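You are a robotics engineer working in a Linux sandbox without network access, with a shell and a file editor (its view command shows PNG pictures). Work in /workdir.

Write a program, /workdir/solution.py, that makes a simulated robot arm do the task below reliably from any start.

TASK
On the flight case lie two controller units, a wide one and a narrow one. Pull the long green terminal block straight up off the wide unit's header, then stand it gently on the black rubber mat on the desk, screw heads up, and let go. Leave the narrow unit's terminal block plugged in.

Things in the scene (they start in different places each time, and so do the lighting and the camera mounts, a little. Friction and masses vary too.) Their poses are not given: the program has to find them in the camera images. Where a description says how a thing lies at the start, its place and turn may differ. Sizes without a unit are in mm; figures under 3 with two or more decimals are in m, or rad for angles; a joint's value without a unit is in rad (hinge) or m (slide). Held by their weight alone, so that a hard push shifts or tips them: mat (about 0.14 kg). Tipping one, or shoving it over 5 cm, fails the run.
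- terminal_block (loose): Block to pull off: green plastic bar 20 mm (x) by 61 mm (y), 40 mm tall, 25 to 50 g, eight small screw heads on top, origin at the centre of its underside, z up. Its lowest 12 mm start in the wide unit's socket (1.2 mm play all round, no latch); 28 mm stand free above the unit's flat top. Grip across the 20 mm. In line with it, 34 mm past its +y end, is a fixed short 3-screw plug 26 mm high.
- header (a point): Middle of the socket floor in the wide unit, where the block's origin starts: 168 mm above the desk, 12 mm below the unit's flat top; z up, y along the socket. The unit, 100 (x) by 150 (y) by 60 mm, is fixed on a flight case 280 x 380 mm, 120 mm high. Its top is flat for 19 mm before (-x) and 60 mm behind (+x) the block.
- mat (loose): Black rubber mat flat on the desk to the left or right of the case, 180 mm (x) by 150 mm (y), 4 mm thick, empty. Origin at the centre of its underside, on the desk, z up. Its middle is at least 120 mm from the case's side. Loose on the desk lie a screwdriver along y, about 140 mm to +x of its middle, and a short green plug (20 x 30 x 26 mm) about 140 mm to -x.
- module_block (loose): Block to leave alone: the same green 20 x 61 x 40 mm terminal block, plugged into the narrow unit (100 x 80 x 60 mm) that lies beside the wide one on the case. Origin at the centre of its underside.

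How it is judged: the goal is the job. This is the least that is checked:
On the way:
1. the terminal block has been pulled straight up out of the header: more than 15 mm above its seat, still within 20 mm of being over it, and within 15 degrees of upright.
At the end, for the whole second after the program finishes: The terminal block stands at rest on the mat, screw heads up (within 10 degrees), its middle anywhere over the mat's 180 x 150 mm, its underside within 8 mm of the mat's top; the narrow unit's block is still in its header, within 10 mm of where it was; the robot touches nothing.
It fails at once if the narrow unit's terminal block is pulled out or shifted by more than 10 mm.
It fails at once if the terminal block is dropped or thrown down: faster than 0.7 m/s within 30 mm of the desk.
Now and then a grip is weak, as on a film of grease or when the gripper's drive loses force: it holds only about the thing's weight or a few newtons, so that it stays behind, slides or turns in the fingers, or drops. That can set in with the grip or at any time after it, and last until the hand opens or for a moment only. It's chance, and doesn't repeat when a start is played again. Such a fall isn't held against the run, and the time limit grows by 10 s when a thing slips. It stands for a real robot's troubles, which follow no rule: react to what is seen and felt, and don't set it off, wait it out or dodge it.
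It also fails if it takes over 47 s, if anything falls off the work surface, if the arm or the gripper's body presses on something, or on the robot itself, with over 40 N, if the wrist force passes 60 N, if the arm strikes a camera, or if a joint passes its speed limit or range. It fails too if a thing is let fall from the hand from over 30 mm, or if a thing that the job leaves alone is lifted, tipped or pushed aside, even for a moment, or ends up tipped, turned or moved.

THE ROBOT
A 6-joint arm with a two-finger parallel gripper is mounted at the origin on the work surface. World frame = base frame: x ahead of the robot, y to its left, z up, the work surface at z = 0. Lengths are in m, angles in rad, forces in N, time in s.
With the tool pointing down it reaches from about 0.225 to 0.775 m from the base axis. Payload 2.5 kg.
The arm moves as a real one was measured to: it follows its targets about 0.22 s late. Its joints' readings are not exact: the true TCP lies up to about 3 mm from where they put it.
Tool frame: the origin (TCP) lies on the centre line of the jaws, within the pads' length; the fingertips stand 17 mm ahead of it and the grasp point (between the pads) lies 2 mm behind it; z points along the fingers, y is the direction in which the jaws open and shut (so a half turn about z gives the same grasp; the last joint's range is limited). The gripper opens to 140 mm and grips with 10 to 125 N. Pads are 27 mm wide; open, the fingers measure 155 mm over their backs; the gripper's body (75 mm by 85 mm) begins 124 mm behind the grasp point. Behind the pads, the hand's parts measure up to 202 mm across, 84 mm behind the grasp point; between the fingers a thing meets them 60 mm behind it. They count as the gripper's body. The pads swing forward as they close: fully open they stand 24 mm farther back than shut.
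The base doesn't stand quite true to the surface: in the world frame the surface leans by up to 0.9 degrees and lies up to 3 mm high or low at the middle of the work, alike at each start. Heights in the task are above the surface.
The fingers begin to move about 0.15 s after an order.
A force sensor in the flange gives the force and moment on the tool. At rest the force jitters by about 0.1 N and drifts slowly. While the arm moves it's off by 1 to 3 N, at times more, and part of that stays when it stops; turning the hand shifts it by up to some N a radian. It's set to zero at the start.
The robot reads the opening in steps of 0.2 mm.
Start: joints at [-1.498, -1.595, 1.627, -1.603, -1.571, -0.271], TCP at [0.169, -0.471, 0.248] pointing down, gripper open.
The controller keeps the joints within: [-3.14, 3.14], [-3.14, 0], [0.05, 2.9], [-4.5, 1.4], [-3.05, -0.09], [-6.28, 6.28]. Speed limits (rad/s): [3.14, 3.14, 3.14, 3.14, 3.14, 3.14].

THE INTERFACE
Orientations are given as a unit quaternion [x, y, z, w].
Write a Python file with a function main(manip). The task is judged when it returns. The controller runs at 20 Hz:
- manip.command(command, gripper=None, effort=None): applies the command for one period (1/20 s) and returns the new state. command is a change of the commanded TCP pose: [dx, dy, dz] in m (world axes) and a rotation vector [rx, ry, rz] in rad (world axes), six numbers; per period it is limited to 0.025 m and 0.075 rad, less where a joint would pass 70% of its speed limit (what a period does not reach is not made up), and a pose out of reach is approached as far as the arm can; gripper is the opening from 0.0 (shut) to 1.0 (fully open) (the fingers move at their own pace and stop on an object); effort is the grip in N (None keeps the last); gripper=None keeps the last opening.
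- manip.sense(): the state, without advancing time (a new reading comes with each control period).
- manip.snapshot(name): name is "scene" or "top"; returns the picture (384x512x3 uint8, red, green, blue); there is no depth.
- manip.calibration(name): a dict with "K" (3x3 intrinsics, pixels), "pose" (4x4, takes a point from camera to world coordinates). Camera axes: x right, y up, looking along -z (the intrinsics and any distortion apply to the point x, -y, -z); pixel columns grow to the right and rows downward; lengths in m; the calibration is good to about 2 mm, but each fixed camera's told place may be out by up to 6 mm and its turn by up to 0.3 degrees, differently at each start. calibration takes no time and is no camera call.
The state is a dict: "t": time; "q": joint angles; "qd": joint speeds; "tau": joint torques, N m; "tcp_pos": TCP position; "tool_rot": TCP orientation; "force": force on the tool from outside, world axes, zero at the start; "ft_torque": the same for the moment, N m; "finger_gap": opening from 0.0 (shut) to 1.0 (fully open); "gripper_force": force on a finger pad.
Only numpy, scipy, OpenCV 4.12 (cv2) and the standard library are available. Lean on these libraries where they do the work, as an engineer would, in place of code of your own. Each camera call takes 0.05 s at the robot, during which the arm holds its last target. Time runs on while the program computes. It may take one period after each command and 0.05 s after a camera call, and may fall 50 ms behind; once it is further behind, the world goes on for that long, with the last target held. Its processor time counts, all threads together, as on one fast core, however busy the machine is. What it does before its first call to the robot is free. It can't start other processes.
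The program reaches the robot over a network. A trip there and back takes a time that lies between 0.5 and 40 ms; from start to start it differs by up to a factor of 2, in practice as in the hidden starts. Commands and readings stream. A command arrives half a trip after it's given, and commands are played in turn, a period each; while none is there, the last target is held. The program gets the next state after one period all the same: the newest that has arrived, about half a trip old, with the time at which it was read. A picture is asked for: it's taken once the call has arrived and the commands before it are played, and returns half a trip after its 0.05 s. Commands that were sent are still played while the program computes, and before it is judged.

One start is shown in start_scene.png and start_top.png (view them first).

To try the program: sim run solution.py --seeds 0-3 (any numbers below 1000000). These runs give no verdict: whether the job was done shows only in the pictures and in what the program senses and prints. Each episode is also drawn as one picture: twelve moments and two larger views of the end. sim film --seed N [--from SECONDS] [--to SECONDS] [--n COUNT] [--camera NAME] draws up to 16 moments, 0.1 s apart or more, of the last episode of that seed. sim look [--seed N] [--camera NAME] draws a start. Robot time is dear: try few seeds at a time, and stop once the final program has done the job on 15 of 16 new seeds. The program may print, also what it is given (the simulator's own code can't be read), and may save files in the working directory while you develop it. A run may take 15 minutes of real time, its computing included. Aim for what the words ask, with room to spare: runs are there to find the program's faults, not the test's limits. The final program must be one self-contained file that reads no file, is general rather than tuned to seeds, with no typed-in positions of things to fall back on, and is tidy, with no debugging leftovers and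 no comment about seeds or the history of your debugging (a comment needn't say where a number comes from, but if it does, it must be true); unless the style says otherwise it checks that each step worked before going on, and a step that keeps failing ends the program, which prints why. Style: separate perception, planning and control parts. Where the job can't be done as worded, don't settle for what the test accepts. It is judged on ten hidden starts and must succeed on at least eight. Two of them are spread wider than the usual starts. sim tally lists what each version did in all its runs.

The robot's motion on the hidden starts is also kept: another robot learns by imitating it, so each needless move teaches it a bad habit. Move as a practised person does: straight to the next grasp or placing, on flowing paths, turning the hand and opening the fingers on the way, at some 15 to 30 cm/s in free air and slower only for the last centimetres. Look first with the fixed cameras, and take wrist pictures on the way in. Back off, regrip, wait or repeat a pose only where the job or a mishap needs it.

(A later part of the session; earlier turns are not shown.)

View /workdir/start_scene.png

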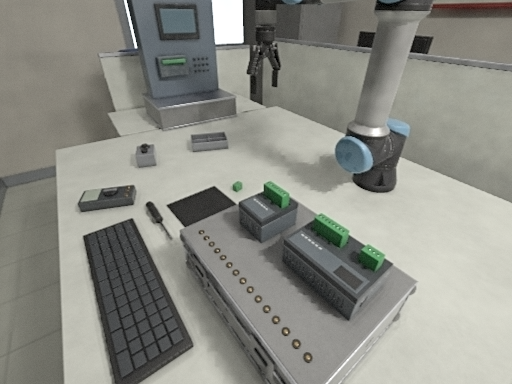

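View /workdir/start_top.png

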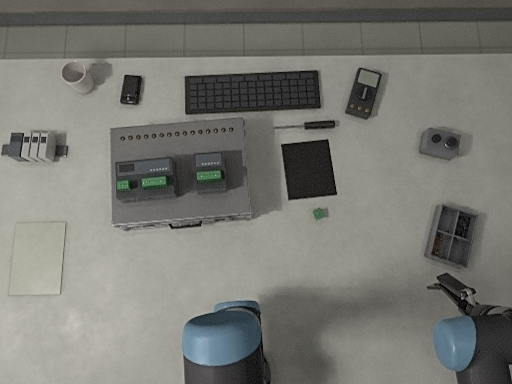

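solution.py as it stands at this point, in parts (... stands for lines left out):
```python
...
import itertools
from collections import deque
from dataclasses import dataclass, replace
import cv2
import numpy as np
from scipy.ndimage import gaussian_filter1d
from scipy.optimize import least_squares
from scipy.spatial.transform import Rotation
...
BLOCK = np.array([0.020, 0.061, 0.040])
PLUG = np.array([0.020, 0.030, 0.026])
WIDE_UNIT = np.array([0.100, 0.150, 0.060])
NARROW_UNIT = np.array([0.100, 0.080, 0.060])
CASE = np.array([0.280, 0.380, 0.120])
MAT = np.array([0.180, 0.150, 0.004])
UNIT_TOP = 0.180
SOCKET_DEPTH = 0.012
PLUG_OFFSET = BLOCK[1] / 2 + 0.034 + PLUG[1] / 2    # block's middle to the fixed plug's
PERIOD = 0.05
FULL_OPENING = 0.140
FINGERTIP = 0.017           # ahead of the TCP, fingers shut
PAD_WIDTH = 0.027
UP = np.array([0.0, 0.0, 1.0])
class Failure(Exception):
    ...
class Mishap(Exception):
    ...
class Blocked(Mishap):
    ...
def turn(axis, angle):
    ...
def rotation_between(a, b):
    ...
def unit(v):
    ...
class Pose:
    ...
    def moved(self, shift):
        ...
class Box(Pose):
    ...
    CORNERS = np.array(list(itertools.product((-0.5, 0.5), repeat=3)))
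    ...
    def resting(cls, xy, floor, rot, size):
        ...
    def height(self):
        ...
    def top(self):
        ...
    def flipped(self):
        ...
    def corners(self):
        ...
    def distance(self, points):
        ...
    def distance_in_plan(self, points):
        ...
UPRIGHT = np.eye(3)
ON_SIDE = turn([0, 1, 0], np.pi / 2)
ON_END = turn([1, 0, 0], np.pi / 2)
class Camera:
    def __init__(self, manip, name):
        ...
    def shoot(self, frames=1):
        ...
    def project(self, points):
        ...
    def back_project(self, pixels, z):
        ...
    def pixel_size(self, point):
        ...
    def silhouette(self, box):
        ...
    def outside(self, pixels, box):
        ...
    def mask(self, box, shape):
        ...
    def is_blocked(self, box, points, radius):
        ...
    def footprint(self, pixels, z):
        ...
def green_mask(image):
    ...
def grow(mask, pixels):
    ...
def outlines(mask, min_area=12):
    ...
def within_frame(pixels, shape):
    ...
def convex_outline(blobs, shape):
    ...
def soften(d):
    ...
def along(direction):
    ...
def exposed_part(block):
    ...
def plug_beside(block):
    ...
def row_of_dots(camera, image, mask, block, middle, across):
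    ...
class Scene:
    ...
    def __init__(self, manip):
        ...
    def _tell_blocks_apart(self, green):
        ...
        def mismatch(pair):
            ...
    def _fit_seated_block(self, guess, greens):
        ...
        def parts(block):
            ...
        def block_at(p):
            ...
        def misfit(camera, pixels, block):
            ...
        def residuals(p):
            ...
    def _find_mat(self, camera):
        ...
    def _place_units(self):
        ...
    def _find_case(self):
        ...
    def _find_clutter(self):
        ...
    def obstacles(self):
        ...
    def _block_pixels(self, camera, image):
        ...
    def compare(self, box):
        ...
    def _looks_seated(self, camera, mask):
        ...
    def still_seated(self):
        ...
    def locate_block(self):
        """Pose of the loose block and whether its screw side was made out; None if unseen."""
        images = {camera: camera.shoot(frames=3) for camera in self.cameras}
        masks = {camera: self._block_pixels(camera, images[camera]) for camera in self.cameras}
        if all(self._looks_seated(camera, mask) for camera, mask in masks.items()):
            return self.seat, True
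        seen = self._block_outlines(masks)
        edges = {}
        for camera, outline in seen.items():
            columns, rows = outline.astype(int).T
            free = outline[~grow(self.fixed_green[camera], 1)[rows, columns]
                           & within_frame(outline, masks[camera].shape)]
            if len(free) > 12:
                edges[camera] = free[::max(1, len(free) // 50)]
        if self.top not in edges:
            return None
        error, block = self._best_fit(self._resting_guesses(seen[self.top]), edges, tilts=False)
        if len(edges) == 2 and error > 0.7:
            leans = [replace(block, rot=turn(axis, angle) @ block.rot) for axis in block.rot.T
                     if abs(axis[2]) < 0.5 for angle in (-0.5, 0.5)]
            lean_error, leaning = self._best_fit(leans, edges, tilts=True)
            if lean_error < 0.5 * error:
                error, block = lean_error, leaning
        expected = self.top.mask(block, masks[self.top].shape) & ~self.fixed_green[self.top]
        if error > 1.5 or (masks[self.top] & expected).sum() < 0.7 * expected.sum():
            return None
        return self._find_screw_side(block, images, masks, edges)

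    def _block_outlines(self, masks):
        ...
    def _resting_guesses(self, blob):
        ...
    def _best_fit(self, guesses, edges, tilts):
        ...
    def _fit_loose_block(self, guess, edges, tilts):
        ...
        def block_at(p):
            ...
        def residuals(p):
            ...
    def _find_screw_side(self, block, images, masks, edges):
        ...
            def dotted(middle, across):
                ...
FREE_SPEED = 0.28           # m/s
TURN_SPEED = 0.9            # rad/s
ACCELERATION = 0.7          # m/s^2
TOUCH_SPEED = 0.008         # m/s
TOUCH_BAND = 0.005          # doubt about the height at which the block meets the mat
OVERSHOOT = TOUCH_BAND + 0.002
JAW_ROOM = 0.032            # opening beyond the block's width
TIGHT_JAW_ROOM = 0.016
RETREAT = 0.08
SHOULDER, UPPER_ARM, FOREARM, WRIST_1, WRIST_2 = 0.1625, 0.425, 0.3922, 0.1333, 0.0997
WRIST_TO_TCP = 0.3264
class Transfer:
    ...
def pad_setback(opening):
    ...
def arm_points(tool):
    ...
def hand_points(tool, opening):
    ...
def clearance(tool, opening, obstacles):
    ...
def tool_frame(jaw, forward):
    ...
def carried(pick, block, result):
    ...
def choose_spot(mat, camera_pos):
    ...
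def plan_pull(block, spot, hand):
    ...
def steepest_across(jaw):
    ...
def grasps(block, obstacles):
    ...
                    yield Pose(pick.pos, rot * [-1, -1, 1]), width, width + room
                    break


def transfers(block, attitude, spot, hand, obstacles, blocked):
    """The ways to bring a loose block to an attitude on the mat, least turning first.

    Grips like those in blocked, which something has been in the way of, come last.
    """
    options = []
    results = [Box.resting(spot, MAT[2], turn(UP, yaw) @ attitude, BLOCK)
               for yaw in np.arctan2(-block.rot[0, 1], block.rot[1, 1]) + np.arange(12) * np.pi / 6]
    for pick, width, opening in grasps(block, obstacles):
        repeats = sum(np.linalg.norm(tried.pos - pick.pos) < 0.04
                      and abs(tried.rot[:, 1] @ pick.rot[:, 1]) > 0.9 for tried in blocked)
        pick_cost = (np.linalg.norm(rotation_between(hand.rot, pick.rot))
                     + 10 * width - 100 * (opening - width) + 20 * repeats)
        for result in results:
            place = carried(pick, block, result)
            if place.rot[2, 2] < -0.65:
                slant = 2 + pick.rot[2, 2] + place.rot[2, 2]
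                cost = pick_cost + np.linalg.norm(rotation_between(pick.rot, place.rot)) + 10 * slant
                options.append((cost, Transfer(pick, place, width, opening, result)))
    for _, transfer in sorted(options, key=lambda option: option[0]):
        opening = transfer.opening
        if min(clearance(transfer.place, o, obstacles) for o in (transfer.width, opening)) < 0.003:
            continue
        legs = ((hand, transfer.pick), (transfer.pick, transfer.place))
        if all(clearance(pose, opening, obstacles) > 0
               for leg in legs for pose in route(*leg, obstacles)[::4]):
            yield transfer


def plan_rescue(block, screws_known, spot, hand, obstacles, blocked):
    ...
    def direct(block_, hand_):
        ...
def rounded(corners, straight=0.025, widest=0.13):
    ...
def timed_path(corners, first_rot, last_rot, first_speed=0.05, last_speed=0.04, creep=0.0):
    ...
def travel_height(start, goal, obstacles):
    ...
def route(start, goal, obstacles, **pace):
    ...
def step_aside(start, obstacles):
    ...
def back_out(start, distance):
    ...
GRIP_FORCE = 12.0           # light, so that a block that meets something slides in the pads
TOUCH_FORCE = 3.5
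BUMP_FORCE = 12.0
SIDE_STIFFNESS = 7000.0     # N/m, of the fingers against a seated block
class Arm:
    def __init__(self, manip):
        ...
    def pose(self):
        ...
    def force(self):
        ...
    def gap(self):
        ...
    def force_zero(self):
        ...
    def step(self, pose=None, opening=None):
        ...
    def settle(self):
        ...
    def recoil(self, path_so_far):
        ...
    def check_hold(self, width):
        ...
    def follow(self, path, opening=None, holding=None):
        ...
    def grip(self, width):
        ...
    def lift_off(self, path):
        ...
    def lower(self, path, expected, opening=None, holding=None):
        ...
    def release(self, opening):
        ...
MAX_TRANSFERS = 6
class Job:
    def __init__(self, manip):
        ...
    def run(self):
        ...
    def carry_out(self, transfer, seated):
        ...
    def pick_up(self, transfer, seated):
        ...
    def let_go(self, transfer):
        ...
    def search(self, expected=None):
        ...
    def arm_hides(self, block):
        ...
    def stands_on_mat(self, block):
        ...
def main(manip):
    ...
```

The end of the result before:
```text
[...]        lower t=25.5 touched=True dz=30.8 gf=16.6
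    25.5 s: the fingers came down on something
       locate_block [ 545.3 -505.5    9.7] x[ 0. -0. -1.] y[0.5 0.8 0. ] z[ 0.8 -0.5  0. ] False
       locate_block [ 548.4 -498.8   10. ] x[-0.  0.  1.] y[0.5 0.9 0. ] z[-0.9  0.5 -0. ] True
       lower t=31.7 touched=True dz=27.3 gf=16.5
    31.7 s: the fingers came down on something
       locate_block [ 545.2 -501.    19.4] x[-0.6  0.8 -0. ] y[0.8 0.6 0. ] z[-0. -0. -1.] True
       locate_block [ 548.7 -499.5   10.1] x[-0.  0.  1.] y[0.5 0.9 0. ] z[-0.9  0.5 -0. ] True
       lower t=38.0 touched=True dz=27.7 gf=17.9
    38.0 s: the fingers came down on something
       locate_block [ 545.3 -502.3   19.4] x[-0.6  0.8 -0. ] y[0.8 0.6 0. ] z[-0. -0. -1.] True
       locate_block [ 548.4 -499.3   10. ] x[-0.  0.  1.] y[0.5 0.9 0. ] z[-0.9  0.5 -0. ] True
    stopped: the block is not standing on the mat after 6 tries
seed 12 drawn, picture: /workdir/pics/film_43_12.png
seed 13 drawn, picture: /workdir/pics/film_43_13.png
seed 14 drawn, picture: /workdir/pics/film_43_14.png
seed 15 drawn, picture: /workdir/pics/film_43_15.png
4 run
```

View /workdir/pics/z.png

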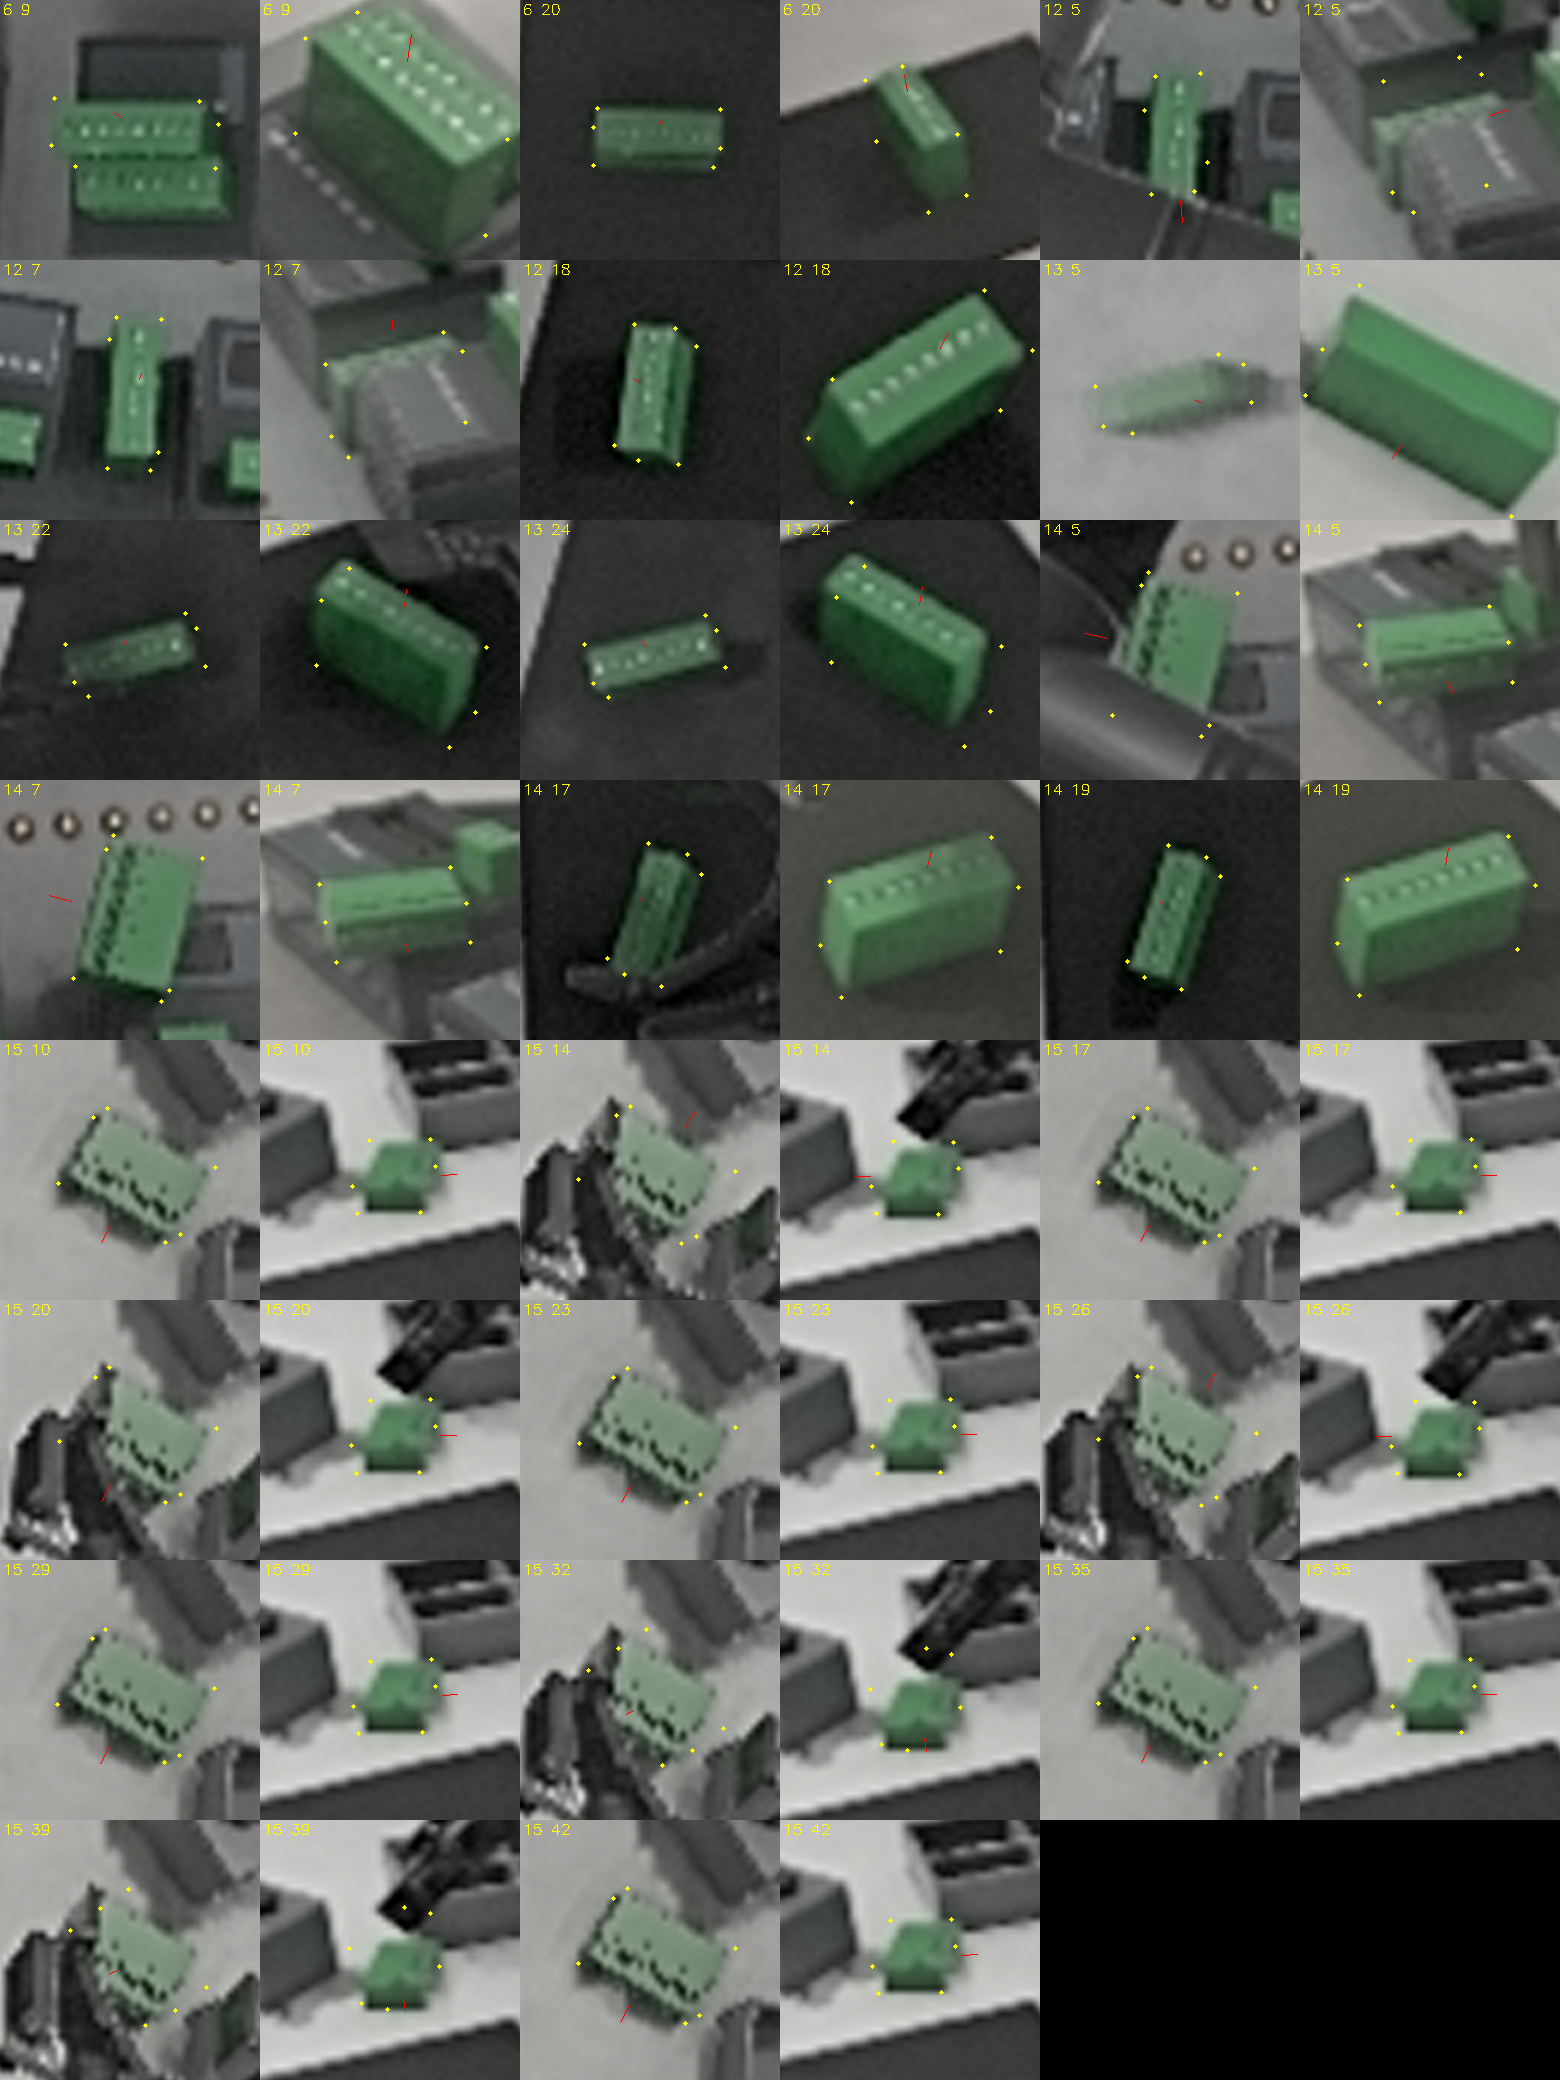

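```bash
cd /workdir; python3 - <<'E'
t=open('solution.py').read()
def rep(a,b):
    global t
    assert t.count(a)==1,a
    t=t.replace(a,b)
rep("has been in the way of, come last.","has been in the way of, are left out.")
rep("""        repeats = sum(np.linalg.norm(tried.pos - pick.pos) < 0.04
                      and abs(tried.rot[:, 1] @ pick.rot[:, 1]) > 0.9 for tried in blocked)
""","""        if any(np.linalg.norm(tried.pos - pick.pos) < 0.04
               and abs(tried.rot[:, 1] @ pick.rot[:, 1]) > 0.9 for tried in blocked):
            continue
""")
rep(" + 20 * repeats)",")")
rep("""        images = {camera: camera.shoot(frames=3) for camera in self.cameras}
        masks = {camera: self._block_pixels(camera, images[camera]) for camera in self.cameras}
""","""        for _ in range(4):      # again while the block is still tumbling
            images = {camera: camera.shoot(frames=3) for camera in self.cameras}
            masks = {camera: self._block_pixels(camera, images[camera]) for camera in self.cameras}
            latest = self._block_pixels(self.top, self.top.shoot())
            if (latest ^ masks[self.top]).sum() <= 0.25 * latest.sum() + 20:
                break
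""")
open('solution.py','w').write(t)
E
cat solution.py; awk 'length>100' solution.py; python3 -m pyflakes solution.py
```

```text
"""Pull the terminal block off the wide unit and stand it on the rubber mat.

Perception fits boxes to green outlines in the two fixed cameras. Planning turns a
block pose into a grasp, a placing and smooth paths. Control plays the paths, centres
the grip by feel and sets the block down by feel. A block that slips is found again
and, if it has toppled, turned back upright.
"""
import itertools
from collections import deque
from dataclasses import dataclass, replace

import cv2
import numpy as np
from scipy.ndimage import gaussian_filter1d
from scipy.optimize import least_squares
from scipy.spatial.transform import Rotation

# ------------------------------------------------------------------ facts of the job

BLOCK = np.array([0.020, 0.061, 0.040])
PLUG = np.array([0.020, 0.030, 0.026])
WIDE_UNIT = np.array([0.100, 0.150, 0.060])
NARROW_UNIT = np.array([0.100, 0.080, 0.060])
CASE = np.array([0.280, 0.380, 0.120])
MAT = np.array([0.180, 0.150, 0.004])
UNIT_TOP = 0.180
SOCKET_DEPTH = 0.012
PLUG_OFFSET = BLOCK[1] / 2 + 0.034 + PLUG[1] / 2    # block's middle to the fixed plug's

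PERIOD = 0.05
FULL_OPENING = 0.140
FINGERTIP = 0.017           # ahead of the TCP, fingers shut
PAD_WIDTH = 0.027
UP = np.array([0.0, 0.0, 1.0])


class Failure(Exception):
    """The job cannot go on."""


class Mishap(Exception):
    """A step went wrong; look at the scene and try again."""


class Blocked(Mishap):
    """Something is in the way of the hand."""


# -------------------------------------------------------------------------- geometry

def turn(axis, angle):
    return Rotation.from_rotvec(np.asarray(axis) * angle).as_matrix()


def rotation_between(a, b):
    """Rotation vector, in world axes, that takes orientation a to b."""
    return Rotation.from_matrix(b @ a.T).as_rotvec()


def unit(v):
    return v / np.linalg.norm(v)


@dataclass
class Pose:
    pos: np.ndarray
    rot: np.ndarray

    def moved(self, shift):
        return replace(self, pos=self.pos + shift)


@dataclass
class Box(Pose):
    size: np.ndarray

    CORNERS = np.array(list(itertools.product((-0.5, 0.5), repeat=3)))

    @classmethod
    def resting(cls, xy, floor, rot, size):
        return cls(np.array([xy[0], xy[1], floor + np.abs(rot[2]) @ size / 2]), rot, size)

    @property
    def height(self):
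        return np.abs(self.rot[2]) @ self.size

    @property
    def top(self):
        return self.pos[2] + self.height / 2

    def flipped(self):
        return replace(self, rot=self.rot * [-1, 1, -1])

    def corners(self):
        return self.pos + (self.CORNERS * self.size) @ self.rot.T

    def distance(self, points):
        """Signed distance of points from the box's surface."""
        d = np.abs((points - self.pos) @ self.rot) - self.size / 2
        return np.linalg.norm(np.maximum(d, 0), axis=-1) + np.minimum(d.max(axis=-1), 0)

    def distance_in_plan(self, points):
        return self.distance(np.asarray(points) * [1, 1, 0] + self.pos[2] * UP)


UPRIGHT = np.eye(3)
ON_SIDE = turn([0, 1, 0], np.pi / 2)
ON_END = turn([1, 0, 0], np.pi / 2)


# ------------------------------------------------------------------------ perception

class Camera:
    def __init__(self, manip, name):
        calibration = manip.calibration(name)
        self.manip, self.name = manip, name
        self.K = np.asarray(calibration["K"])
        pose = np.asarray(calibration["pose"])
        self.rot, self.pos = pose[:3, :3] * [1, -1, -1], pose[:3, 3].copy()

    def shoot(self, frames=1):
        return np.mean([self.manip.snapshot(self.name) for _ in range(frames)], axis=0,
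                       dtype=np.float32)

    def project(self, points):
        p = (points - self.pos) @ self.rot @ self.K.T
        return p[..., :2] / p[..., 2:]

    def back_project(self, pixels, z):
        pixels = np.atleast_2d(pixels)
        rays = np.c_[pixels, np.ones(len(pixels))] @ np.linalg.inv(self.K).T @ self.rot.T
        return self.pos + rays * (z - self.pos[2]) / rays[:, 2:]

    def pixel_size(self, point):
        return (point - self.pos) @ self.rot[:, 2] / self.K[0, 0]

    def silhouette(self, box):
        pixels = self.project(box.corners())
        return pixels[cv2.convexHull(pixels.astype(np.float32), returnPoints=False)[:, 0]]

    def outside(self, pixels, box):
        """How far, in pixels, each pixel lies outside the box's silhouette."""
        hull = self.silhouette(box)
        edges = np.roll(hull, -1, axis=0) - hull
        normals = edges[:, ::-1] * [1, -1] / (np.hypot(*edges.T)[:, None] + 1e-9)
        return (pixels @ normals.T - (hull * normals).sum(axis=1)).max(axis=1)

    def mask(self, box, shape):
        hull = np.round(self.silhouette(box) * 16).astype(np.int32)
        return cv2.fillConvexPoly(np.zeros(shape, np.uint8), hull, 1, shift=4) > 0

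    def is_blocked(self, box, points, radius):
        """Whether balls around the points stand between the camera and the box."""
        rays = box.corners() - self.pos
        share = np.clip((points - self.pos) @ rays.T / (rays * rays).sum(axis=1), 0, 1)
        nearest = self.pos + share[..., None] * rays
        return np.linalg.norm(points[:, None] - nearest, axis=2).min() < radius

    def footprint(self, pixels, z):
        """Middle, (short, long) sides and the long side's direction of a blob at height z."""
        points = self.back_project(pixels, z)[:, :2]
        a, b, c, _ = cv2.boxPoints(cv2.minAreaRect(points.astype(np.float32))).astype(float)
        short, long = sorted((b - a, c - b), key=np.linalg.norm)
        sides = np.linalg.norm([short, long], axis=1)
        return (a + c) / 2, sides, long / max(sides[1], 1e-9)


def green_mask(image):
    """Green pixels; the threshold follows the local colour strength, which glare washes out."""
    cast = np.median(image[::8, ::8].reshape(-1, 3), axis=0)
    red, green, blue = cv2.split(image * (cast.mean() / cast).astype(np.float32))
    excess = cv2.GaussianBlur(green - np.maximum(red, blue), (3, 3), 0.6)
    nearby, around = (cv2.dilate(excess, None, iterations=n) for n in (2, 7))
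    return (excess > np.maximum(6.0, 0.33 * nearby)) & (around > 14)


def grow(mask, pixels):
    return cv2.dilate(mask.astype(np.uint8), None, iterations=pixels) > 0


def outlines(mask, min_area=12):
    found, _ = cv2.findContours(mask.astype(np.uint8), cv2.RETR_EXTERNAL, cv2.CHAIN_APPROX_NONE)
    found = sorted(found, key=cv2.contourArea, reverse=True)
    return [c[:, 0].astype(float) for c in found if cv2.contourArea(c) >= min_area]


def within_frame(pixels, shape):
    return np.all((pixels > 0) & (pixels < np.array(shape[::-1]) - 1), axis=1)


def convex_outline(blobs, shape):
    hull = cv2.convexHull(np.vstack(blobs).astype(np.int32))
    return outlines(cv2.fillConvexPoly(np.zeros(shape, np.uint8), hull, 1), 0)[0]


def soften(d):
    """Residuals whose squares grow only linearly when large."""
    return d / (1 + d * d) ** 0.25


def along(direction):
    """The upright orientation whose y axis has this direction in plan."""
    return turn(UP, np.arctan2(-direction[0], direction[1]))


def exposed_part(block):
    """What shows of a block that sits in its socket."""
    return Box(block.pos + UP * SOCKET_DEPTH / 2, block.rot, BLOCK - UP * SOCKET_DEPTH)


def plug_beside(block):
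    xy = (block.pos + block.rot[:, 1] * PLUG_OFFSET)[:2]
    return Box.resting(xy, block.top - BLOCK[2] + SOCKET_DEPTH, block.rot, PLUG)


def row_of_dots(camera, image, mask, block, middle, across):
    """From -1 (a strip along the block is plain) over 0 (cannot tell) to 1 (it is dotted)."""
    local = (np.array(middle) + np.multiply.outer([[-0.0015], [0], [0.0015]], across)
             + np.outer(np.linspace(-0.022, 0.022, 45), [0, 1, 0]))
    pixels = camera.project(block.pos + local @ block.rot.T).astype(np.float32)
    lengthwise, crosswise = pixels[1, -1] - pixels[1, 0], pixels[2, 22] - pixels[0, 22]
    length = np.linalg.norm(lengthwise)
    breadth = abs(np.linalg.det([lengthwise, crosswise])) / length * BLOCK[0] / 0.003
    visible = cv2.remap(grow(mask, 1).astype(np.float32), pixels, None, cv2.INTER_LINEAR).mean()
    strips = cv2.remap(image.mean(axis=2), pixels, None, cv2.INTER_CUBIC)
    ripple = np.median(np.abs(strips - gaussian_filter1d(strips, 3.0, axis=1)), axis=1).max()
    if visible < 0.9 or length < 10 or breadth < 3.5:
        return 0.0
    threshold = np.clip(0.15 * length, 1.6, 2.5)
    return min(1.0, (breadth - 2.5) / 4) * np.clip(2 * np.log(ripple / threshold + 1e-6), -1, 1)


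class Scene:
    """What the two fixed cameras tell about the things on the desk."""

    def __init__(self, manip):
        self.top, self.side = self.cameras = Camera(manip, "top"), Camera(manip, "scene")
        self.first = {camera: camera.shoot() for camera in self.cameras}
        greens = {camera: green_mask(image) for camera, image in self.first.items()}
        guess, self.other_block, self.loose_green = self._tell_blocks_apart(greens[self.top])
        self.seat = self._fit_seated_block(guess, greens)
        self.mat = self._find_mat(self.top) or self._find_mat(self.side)
        if self.mat is None:
            raise Failure("the mat is not in view")
        self.fixed_green, self.seated_green = {}, {}
        for camera, green in greens.items():
            target = grow(camera.mask(exposed_part(self.seat), green.shape), 3)
            plug = camera.mask(plug_beside(self.seat), green.shape)
            self.fixed_green[camera] = grow(green & ~target | plug, 1)
            self.seated_green[camera] = green & target & ~self.fixed_green[camera]
        self.units = self._place_units()
        self.case = self._find_case()
        self.clutter = self._find_clutter()

    def _tell_blocks_apart(self, green):
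        """The block to pull is the long one that has the short plug in line with it."""
        blobs = outlines(green)
        shapes = [self.top.footprint(blob, UNIT_TOP + 0.02) for blob in blobs]
        long = [i for i, (_, sides, _) in enumerate(shapes) if 0.058 < sides[1] < 0.095]
        short = [i for i, (_, sides, _) in enumerate(shapes) if 0.018 < sides[1] <= 0.058]

        def mismatch(pair):
            (middle, _, axis), (plug, _, _) = shapes[pair[0]], shapes[pair[1]]
            in_line = middle + np.sign((plug - middle) @ axis) * axis * PLUG_OFFSET
            wrong_end = plug[1] < middle[1]
            return np.linalg.norm(in_line - plug) + 0.01 * wrong_end

        pair = min(itertools.product(long, short), key=mismatch, default=None)
        if pair is None or mismatch(pair) > 0.022:
            raise Failure("no long green block with a short plug in line with it is in view")
        middle = shapes[pair[0]][0]
        floor = UNIT_TOP - SOCKET_DEPTH
        block = Box.resting(middle, floor, along(shapes[pair[1]][0] - middle), BLOCK)
        others = [shapes[i] for i in long if i != pair[0]]
        if not others:
            raise Failure("the narrow unit's block is not in view")
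        xy, _, axis = min(others, key=lambda shape: np.linalg.norm(shape[0] - middle))
        other = Box.resting(xy, floor, along(axis * np.sign(axis @ block.rot[:2, 1])), BLOCK)
        loose = [self.top.footprint(blobs[i], PLUG[2] / 2) for i in short if i != pair[1]]
        return block, other, loose

    def _fit_seated_block(self, guess, greens):
        """Fit block and plug in both views, and with them each camera's error of place."""
        def parts(block):
            return exposed_part(block), plug_beside(block)

        def block_at(p):
            return Box(guess.pos + p[:3], turn(UP, p[3]) @ guess.rot, BLOCK)

        def misfit(camera, pixels, block):
            return np.min([camera.outside(pixels, part) for part in parts(block)], axis=0)

        edges = {}
        for camera, green in greens.items():
            reach = 0.008 / camera.pixel_size(guess.pos)
            near = [blob for blob in outlines(green)
                    if np.median(misfit(camera, blob, guess)) < 1.5 * reach]
            pixels = np.vstack([np.empty((0, 2))] + near)
            pixels = pixels[within_frame(pixels, green.shape)
                            & (misfit(camera, pixels, guess) < 3 * reach)]
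            if len(pixels) > 20:
                edges[camera] = pixels

        def residuals(p):
            block, terms = block_at(p), [p[2:3] / 0.002]
            for (camera, pixels), (*shift, blur) in zip(edges.items(), p[4:].reshape(-1, 4)):
                doubt = np.hypot(0.003, 0.0025 * np.linalg.norm(guess.pos - camera.pos))
                d = misfit(camera, pixels, block.moved(-np.array(shift))) - blur
                terms += [soften(d), np.array(shift) / doubt, [blur / 0.3]]
            return np.concatenate(terms)

        scale = [0.002] * 3 + [0.02] + ([0.002] * 3 + [0.5]) * len(edges)
        p = least_squares(residuals, np.zeros(len(scale)), x_scale=scale, ftol=1e-4,
                          max_nfev=20).x
        for camera, shift in zip(edges, p[4:].reshape(-1, 4)):
            camera.pos += shift[:3]
        return block_at(p)

    def _find_mat(self, camera):
        """The dark patch that best fills a rectangle of the mat's size."""
        grey = cv2.GaussianBlur(self.first[camera].mean(axis=2), (3, 3), 0)
        best, best_error = None, 0.05
        for share in (0.3, 0.4, 0.5, 0.6, 0.7):
            dark = (grey < share * np.median(grey)).astype(np.uint8)
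            dark = cv2.morphologyEx(dark, cv2.MORPH_OPEN, np.ones((11, 11), np.uint8))
            for blob in outlines(dark, 600):
                middle, sides, axis = camera.footprint(blob, MAT[2])
                flat = camera.back_project(blob, MAT[2])[:, :2].astype(np.float32)
                fill = cv2.contourArea(flat) / sides.prod()
                error = np.abs(sides - MAT[1::-1]).sum() + 0.1 * (1 - fill)
                beside_case = np.linalg.norm(middle - self.seat.pos[:2]) > 0.13
                if error < best_error and beside_case:
                    rot = turn(UP, np.arctan2(axis[1], axis[0]))
                    best, best_error = Box.resting(middle, 0, rot, MAT), error
        return best

    def _place_units(self):
        behind = 0.020
        wide = self.seat.pos + self.seat.rot @ [behind, 0.032, 0]
        narrow = self.other_block.pos + self.other_block.rot[:, 0] * behind
        return [Box.resting(wide, CASE[2], self.seat.rot, WIDE_UNIT),
                Box.resting(narrow, CASE[2], self.other_block.rot, NARROW_UNIT)]

    def _find_case(self):
        """The rectangle of the lid's size, around the units, with the strongest edges."""
        cell, cells = 0.004, 71
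        grey = np.log(self.first[self.top].mean(axis=2) + 10)
        middle = np.mean([u.pos for u in self.units], axis=0) * [1, 1, 0] + CASE[2] * UP
        grid = (np.mgrid[-cells:cells + 1, -cells:cells + 1, 0:1][..., 0] * cell).transpose(1, 2, 0)
        shifts = np.arange(-12, 13)
        halves = np.round(CASE[:2] / 2 / cell).astype(int)
        found = []
        for yaw in np.radians(np.arange(-12, 12.1, 1.5)):
< truncated lines 354-721 >
...- corners[i]) * room[i]
        points.extend((1 - t) ** 2 * before + 2 * t * (1 - t) * corners[i] + t ** 2 * after)
    points = np.array(points + [corners[-1]])
    arc = np.r_[0, np.cumsum(np.linalg.norm(np.diff(points, axis=0), axis=1))]
    even = np.linspace(0, arc[-1], max(int(arc[-1] / 0.001), 4))
    return np.column_stack([np.interp(even, arc, column) for column in points.T]), even


def timed_path(corners, first_rot, last_rot, first_speed=0.05, last_speed=0.04, creep=0.0):
    """One pose per period along the corners, turning in between the straight ends.

    The last creep metres are covered at last_speed.
    """
    corners = np.array([p for i, p in enumerate(corners)
                        if i == 0 or np.linalg.norm(p - corners[i - 1]) > 1e-4])
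    if len(corners) < 2:
        return [Pose(corners[0], last_rot)]
    points, arc = rounded(corners)
    step, total = arc[1], arc[-1]
    spin = rotation_between(first_rot, last_rot)
    begin, end = min(0.025, total / 4), total - min(0.04 + creep, total / 3)
    u = np.clip((arc - begin) / (end - begin), 0, 1)
    share = u * u * (3 - 2 * u)
    bending = np.linalg.norm(np.gradient(np.gradient(points, step, axis=0), step, axis=0), axis=1)
    speed = np.min([np.full(len(arc), FREE_SPEED),
                    first_speed + 4.0 * arc,
                    last_speed + 4.0 * np.maximum(total - creep - arc, 0),
                    np.sqrt(1.5 * ACCELERATION / (bending + 1e-9)),
                    TURN_SPEED / (np.gradient(share, step) * np.linalg.norm(spin) + 1e-9)], axis=0)
    for order in (range(1, len(arc)), range(len(arc) - 2, -1, -1)):
        for i in order:
            speed[i] = min(speed[i], np.sqrt(speed[i - order.step] ** 2 + 2 * ACCELERATION * step))
    clock = np.r_[0, np.cumsum(2 * step / (speed[1:] + speed[:-1]))]
    ticks = np.linspace(0, clock[-1], int(np.ceil(clock[-1] / PERIOD)) + 1)[1:]
    positions = np.column_stack([np.interp(ticks, clock, column) for column in points.T])
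    spins = Rotation.from_rotvec(np.interp(ticks, clock, share)[:, None] * spin).as_matrix()
    return [Pose(pos, rot @ first_rot) for pos, rot in zip(positions, spins)]


def travel_height(start, goal, obstacles):
    """TCP height at which the hand, with a block in it, clears what lies between two places."""
    line = np.linspace(start.pos, goal.pos, 30)
    tops = [box.top for box in obstacles
            if box.top < 0.3 and box.distance_in_plan(line).min() < 0.09]
    return max(tops, default=0.0) + 0.065


def route(start, goal, obstacles, **pace):
    """Up, across and straight down onto the goal (slanting only if the jaws do)."""
    height = max(travel_height(start, goal, obstacles), goal.pos[2] + 0.065)
    down = steepest_across(goal.rot[:, 1])
    corners = [start.pos, goal.pos + down * (height - goal.pos[2]) / down[2], goal.pos]
    if start.pos[2] < height - 0.035:
        corners.insert(1, np.r_[start.pos[:2], height])
    return timed_path(corners, start.rot, goal.rot, **pace)


def step_aside(start, obstacles):
    """Draw the hand in and swing it away from the side camera, to free both cameras' view."""
    bearing = max(np.arctan2(start.pos[1], start.pos[0]) - 0.5, -1.45)
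    jaw = unit(start.rot[:, 1] * [1, 1, 0])
    goal = Pose(0.38 * np.array([np.cos(bearing), np.sin(bearing), 0]), tool_frame(jaw, -UP))
    height = max(travel_height(start, goal, obstacles), start.pos[2], 0.16)
    corners = [start.pos, np.r_[start.pos[:2], height], goal.pos + UP * height]
    if height - start.pos[2] < 0.02:
        del corners[1]
    return timed_path(corners, start.rot, goal.rot, last_speed=0.1)


def back_out(start, distance):
    goal = start.pos - steepest_across(start.rot[:, 1]) * distance
    return timed_path([start.pos, goal], start.rot, start.rot)


# --------------------------------------------------------------------------- control

GRIP_FORCE = 12.0           # light, so that a block that meets something slides in the pads
TOUCH_FORCE = 3.5
BUMP_FORCE = 12.0
SIDE_STIFFNESS = 7000.0     # N/m, of the fingers against a seated block


class Arm:
    def __init__(self, manip):
        self.manip = manip
        self.state = manip.sense()
        self.target = self.pose
        self.forces = deque([self.force], maxlen=12)

    @property
    def pose(self):
        return Pose(np.array(self.state["tcp_pos"]),
                    Rotation.from_quat(self.state["tool_rot"]).as_matrix())

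    @property
    def force(self):
        return np.array(self.state["force"])

    @property
    def gap(self):
        return self.state["finger_gap"] * FULL_OPENING

    def force_zero(self):
        """The sensor's present offset."""
        return np.median(self.forces, axis=0)

    def step(self, pose=None, opening=None):
        pose = pose or self.target
        shift, spin = pose.pos - self.target.pos, rotation_between(self.target.rot, pose.rot)
        shift *= min(1, 0.024 / (np.linalg.norm(shift) + 1e-12))
        spin *= min(1, 0.072 / (np.linalg.norm(spin) + 1e-12))
        gripper = None if opening is None else float(np.clip(opening / FULL_OPENING, 0, 1))
        self.state = self.manip.command(np.r_[shift, spin], gripper, GRIP_FORCE)
        self.target = Pose(self.target.pos + shift, turn(spin, 1) @ self.target.rot)
        self.forces.append(self.force)

    def settle(self):
        """Let the arm catch up; if it cannot, accept where it is."""
        for _ in range(16):
            if np.linalg.norm(self.pose.pos - self.target.pos) < 0.003:
                return
            self.step()
        self.target = self.pose

    def recoil(self, path_so_far):
        """Take back the lead of the target over the arm, and a little more."""
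        here = self.pose.pos
        nearest = np.argmin([np.linalg.norm(pose.pos - here) for pose in path_so_far])
        back = path_so_far[max(nearest - 1, 0)].moved(UP * 0.003)
        for _ in range(6):
            self.step(back)

    def check_hold(self, width):
        if self.gap < width - 0.008:
            raise Mishap("the block is not between the fingers")

    def follow(self, path, opening=None, holding=None):
        done, zero = [self.target], self.force
        for pose in path:
            self.step(pose, opening)
            done.append(pose)
            if holding:
                self.check_hold(holding)
            if len(done) > self.forces.maxlen:
                zero = self.force_zero()
            growing = np.linalg.norm(self.force) > np.linalg.norm(zero)
            if growing and np.linalg.norm(self.force - zero) > BUMP_FORCE:
                self.recoil(done)
                raise Blocked("the hand bumped into something")

    def grip(self, width):
        """Close on the block, giving way sideways until both pads bear on it equally."""
        jaw, start, zero = self.target.rot[:, 1], self.target, self.force_zero()
        opening, shift, steady = self.gap, 0.0, 0
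        for _ in range(50):
            opening, last_gap = max(opening - 0.005, 0.0), self.gap
            self.step(start.moved(jaw * shift), opening)
            self.check_hold(width)
            push = (self.force - zero) @ jaw
            if abs(push) > 3.0:
                slack = np.clip((self.gap - width) / 2, 0, 0.015) + 0.0005
                here = (self.pose.pos - start.pos) @ jaw
                centred = here + push / SIDE_STIFFNESS + np.sign(push) * slack
                shift += np.clip(centred - shift, -0.002, 0.002)
            stopped = opening < width and abs(self.gap - last_gap) < 0.0005
            steady = steady + 1 if stopped and abs(push) < 4.0 else 0
            if steady >= 2 and self.gap < width + 0.003:
                self.step(opening=0.0)
                return
            if steady > 8:
                break
        raise Blocked("the fingers did not close on the block")

    def lift_off(self, path):
        """Begin a path with the block; what is left of it, or None if the grip gave way."""
        start = self.target
        for i, pose in enumerate(path):
            self.step(pose)
            if self.pose.pos[2] > start.pos[2] + 0.005:
                return path[i + 1:]
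            if self.state["gripper_force"] < 0.7 * GRIP_FORCE:
                break
        for _ in range(6):
            self.step(start)
        return None

    def lower(self, path, expected, opening=None, holding=None):
        """Follow a path that ends going down, until it ends or touches; whether it touched."""
        last = max(i for i, pose in enumerate(path) if i == 0 or pose.pos[2] > expected + 0.02)
        self.follow(path[:last], opening, holding)
        zero = self.force_zero()
        for pose in path[last:] + path[-1:] * 3:
            self.step(pose, opening)
            if (self.force - zero)[2] > TOUCH_FORCE:
                self.step(Pose(self.pose.pos + UP * (0.0002 if holding else 0.003), pose.rot))
                return True
            if holding:
                self.check_hold(holding)
        return False

    def release(self, opening):
        for _ in range(20):
            self.step(opening=opening)
            if self.gap > opening - 0.01:
                return
        raise Failure("the fingers do not open")


# --------------------------------------------------------------------------- the job

MAX_TRANSFERS = 6


class Job:
    def __init__(self, manip):
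        self.scene = Scene(manip)
        self.arm = Arm(manip)
        self.obstacles = self.scene.obstacles()
        self.spot = choose_spot(self.scene.mat, self.scene.side.pos)
        self.blocked = []           # picks that something was in the way of
        self.trim = np.zeros(3)     # where things are felt to be, less where they are seen

    def run(self):
        block, screws_known = self.scene.seat, True
        for _ in range(MAX_TRANSFERS):
            seated = block is self.scene.seat
            if seated:
                transfer = plan_pull(block, self.spot, self.arm.target)
            else:
                transfer = plan_rescue(block, screws_known, self.spot, self.arm.target,
                                       self.obstacles, self.blocked)
            try:
                as_planned = self.carry_out(transfer, seated)
            except Mishap as mishap:
                print(f"{self.arm.state['t']:.1f} s: {mishap}")
                if isinstance(mishap, Blocked):
                    self.blocked.append(transfer.pick)
                self.let_go(transfer)
                if not (seated and self.scene.still_seated()):
                    block, screws_known = self.search()
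            else:
                stood_up_again = not seated and self.stands_on_mat(transfer.result)
                if as_planned and screws_known and not stood_up_again:
                    block = transfer.result
                else:
                    block, screws_known = self.search(transfer.result if screws_known else None)
            if self.stands_on_mat(block):
                return
        raise Failure(f"the block is not standing on the mat after {MAX_TRANSFERS} tries")

    def carry_out(self, transfer, seated):
        """Pick, place and back away; whether the block ended up as planned."""
        arm, pick = self.arm, transfer.pick.moved(self.trim)
        pace = {} if seated else {"last_speed": 0.015, "creep": 0.004}
        path = route(arm.target, pick, self.obstacles, **pace)
        if arm.lower(path, pick.pos[2], transfer.opening) and arm.pose.pos[2] > pick.pos[2] + 0.007:
            raise Blocked("the fingers came down on something")
        place, path = self.pick_up(transfer, seated)
        touched = arm.lower(path, place.pos[2], holding=transfer.width)
        felt = touched and abs(arm.pose.pos[2] - place.pos[2]) < OVERSHOOT
        arm.release(transfer.opening)
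        arm.follow(back_out(arm.target, RETREAT))
        excess, filled = self.scene.compare(transfer.result)
        return excess < 0.010 and (felt or filled > 0.6)

    def pick_up(self, transfer, seated):
        """Grip and start to lift; the pose at which to let go, and the path that leads there."""
        arm = self.arm
        for _ in range(3):
            arm.grip(transfer.width)
            offset = arm.target.pos - transfer.pick.pos
            if seated:
                self.trim = offset * [1, 1, 0]
            place = transfer.place.moved(offset)
            path = arm.lift_off(route(arm.target, place.moved(-UP * OVERSHOOT), self.obstacles,
                                      last_speed=TOUCH_SPEED, creep=OVERSHOOT + TOUCH_BAND))
            if path:
                return place, path
            print(f"{arm.state['t']:.1f} s: the grip gave way; gripping again")
            arm.release(transfer.opening)
        raise Mishap("the grip keeps giving way")

    def let_go(self, transfer):
        """After a mishap: open the hand and raise it clear of the block's last place."""
        arm = self.arm
        arm.release(transfer.opening)
        for pose in (transfer.pick, transfer.place):
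            offset = arm.target.pos - pose.pos
            if np.hypot(*offset[:2]) < 0.05 and offset[2] < 0.05:
                arm.follow(back_out(arm.target, 0.06 - offset[2]))
                break
        arm.settle()

    def search(self, expected=None):
        """Find the loose block, moving the arm out of the cameras' way if need be."""
        arm = self.arm
        for last_try in (False, False, True):
            found = self.scene.locate_block()
            if found and (last_try or not self.arm_hides(found[0])):
                block, screws_known = found
                agreement = block.rot[:, 2] @ expected.rot[:, 2] if expected else 0.0
                if not screws_known and abs(agreement) > 0.8:
                    return (block if agreement > 0 else block.flipped()), True
                return block, screws_known
            if not last_try:
                arm.follow(step_aside(arm.target, self.obstacles))
                arm.settle()
        raise Failure("the block is nowhere to be seen")

    def arm_hides(self, block):
        tool = self.arm.pose
        parts = ((hand_points(tool, self.arm.gap), 0.01), (arm_points(tool), 0.06))
        cameras = [self.scene.top] if self.stands_on_mat(block) else self.scene.cameras
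        return any(camera.is_blocked(block, points, radius) for camera in cameras
                   for points, radius in parts if points is not None)

    def stands_on_mat(self, block):
        mat = self.scene.mat
        inside = np.abs((block.pos - mat.pos) @ mat.rot)[:2] < MAT[:2] / 2 - 0.02
        return block.rot[2, 2] > 0.985 and inside.all() and block.pos[2] < mat.top + BLOCK[2]


def main(manip):
    try:
        Job(manip).run()
        print("done: the block stands on the mat")
    except (Failure, Mishap) as reason:
        print(f"stopped: {reason}")
                cost = pick_cost + np.linalg.norm(rotation_between(pick.rot, place.rot)) + 10 * slant
```

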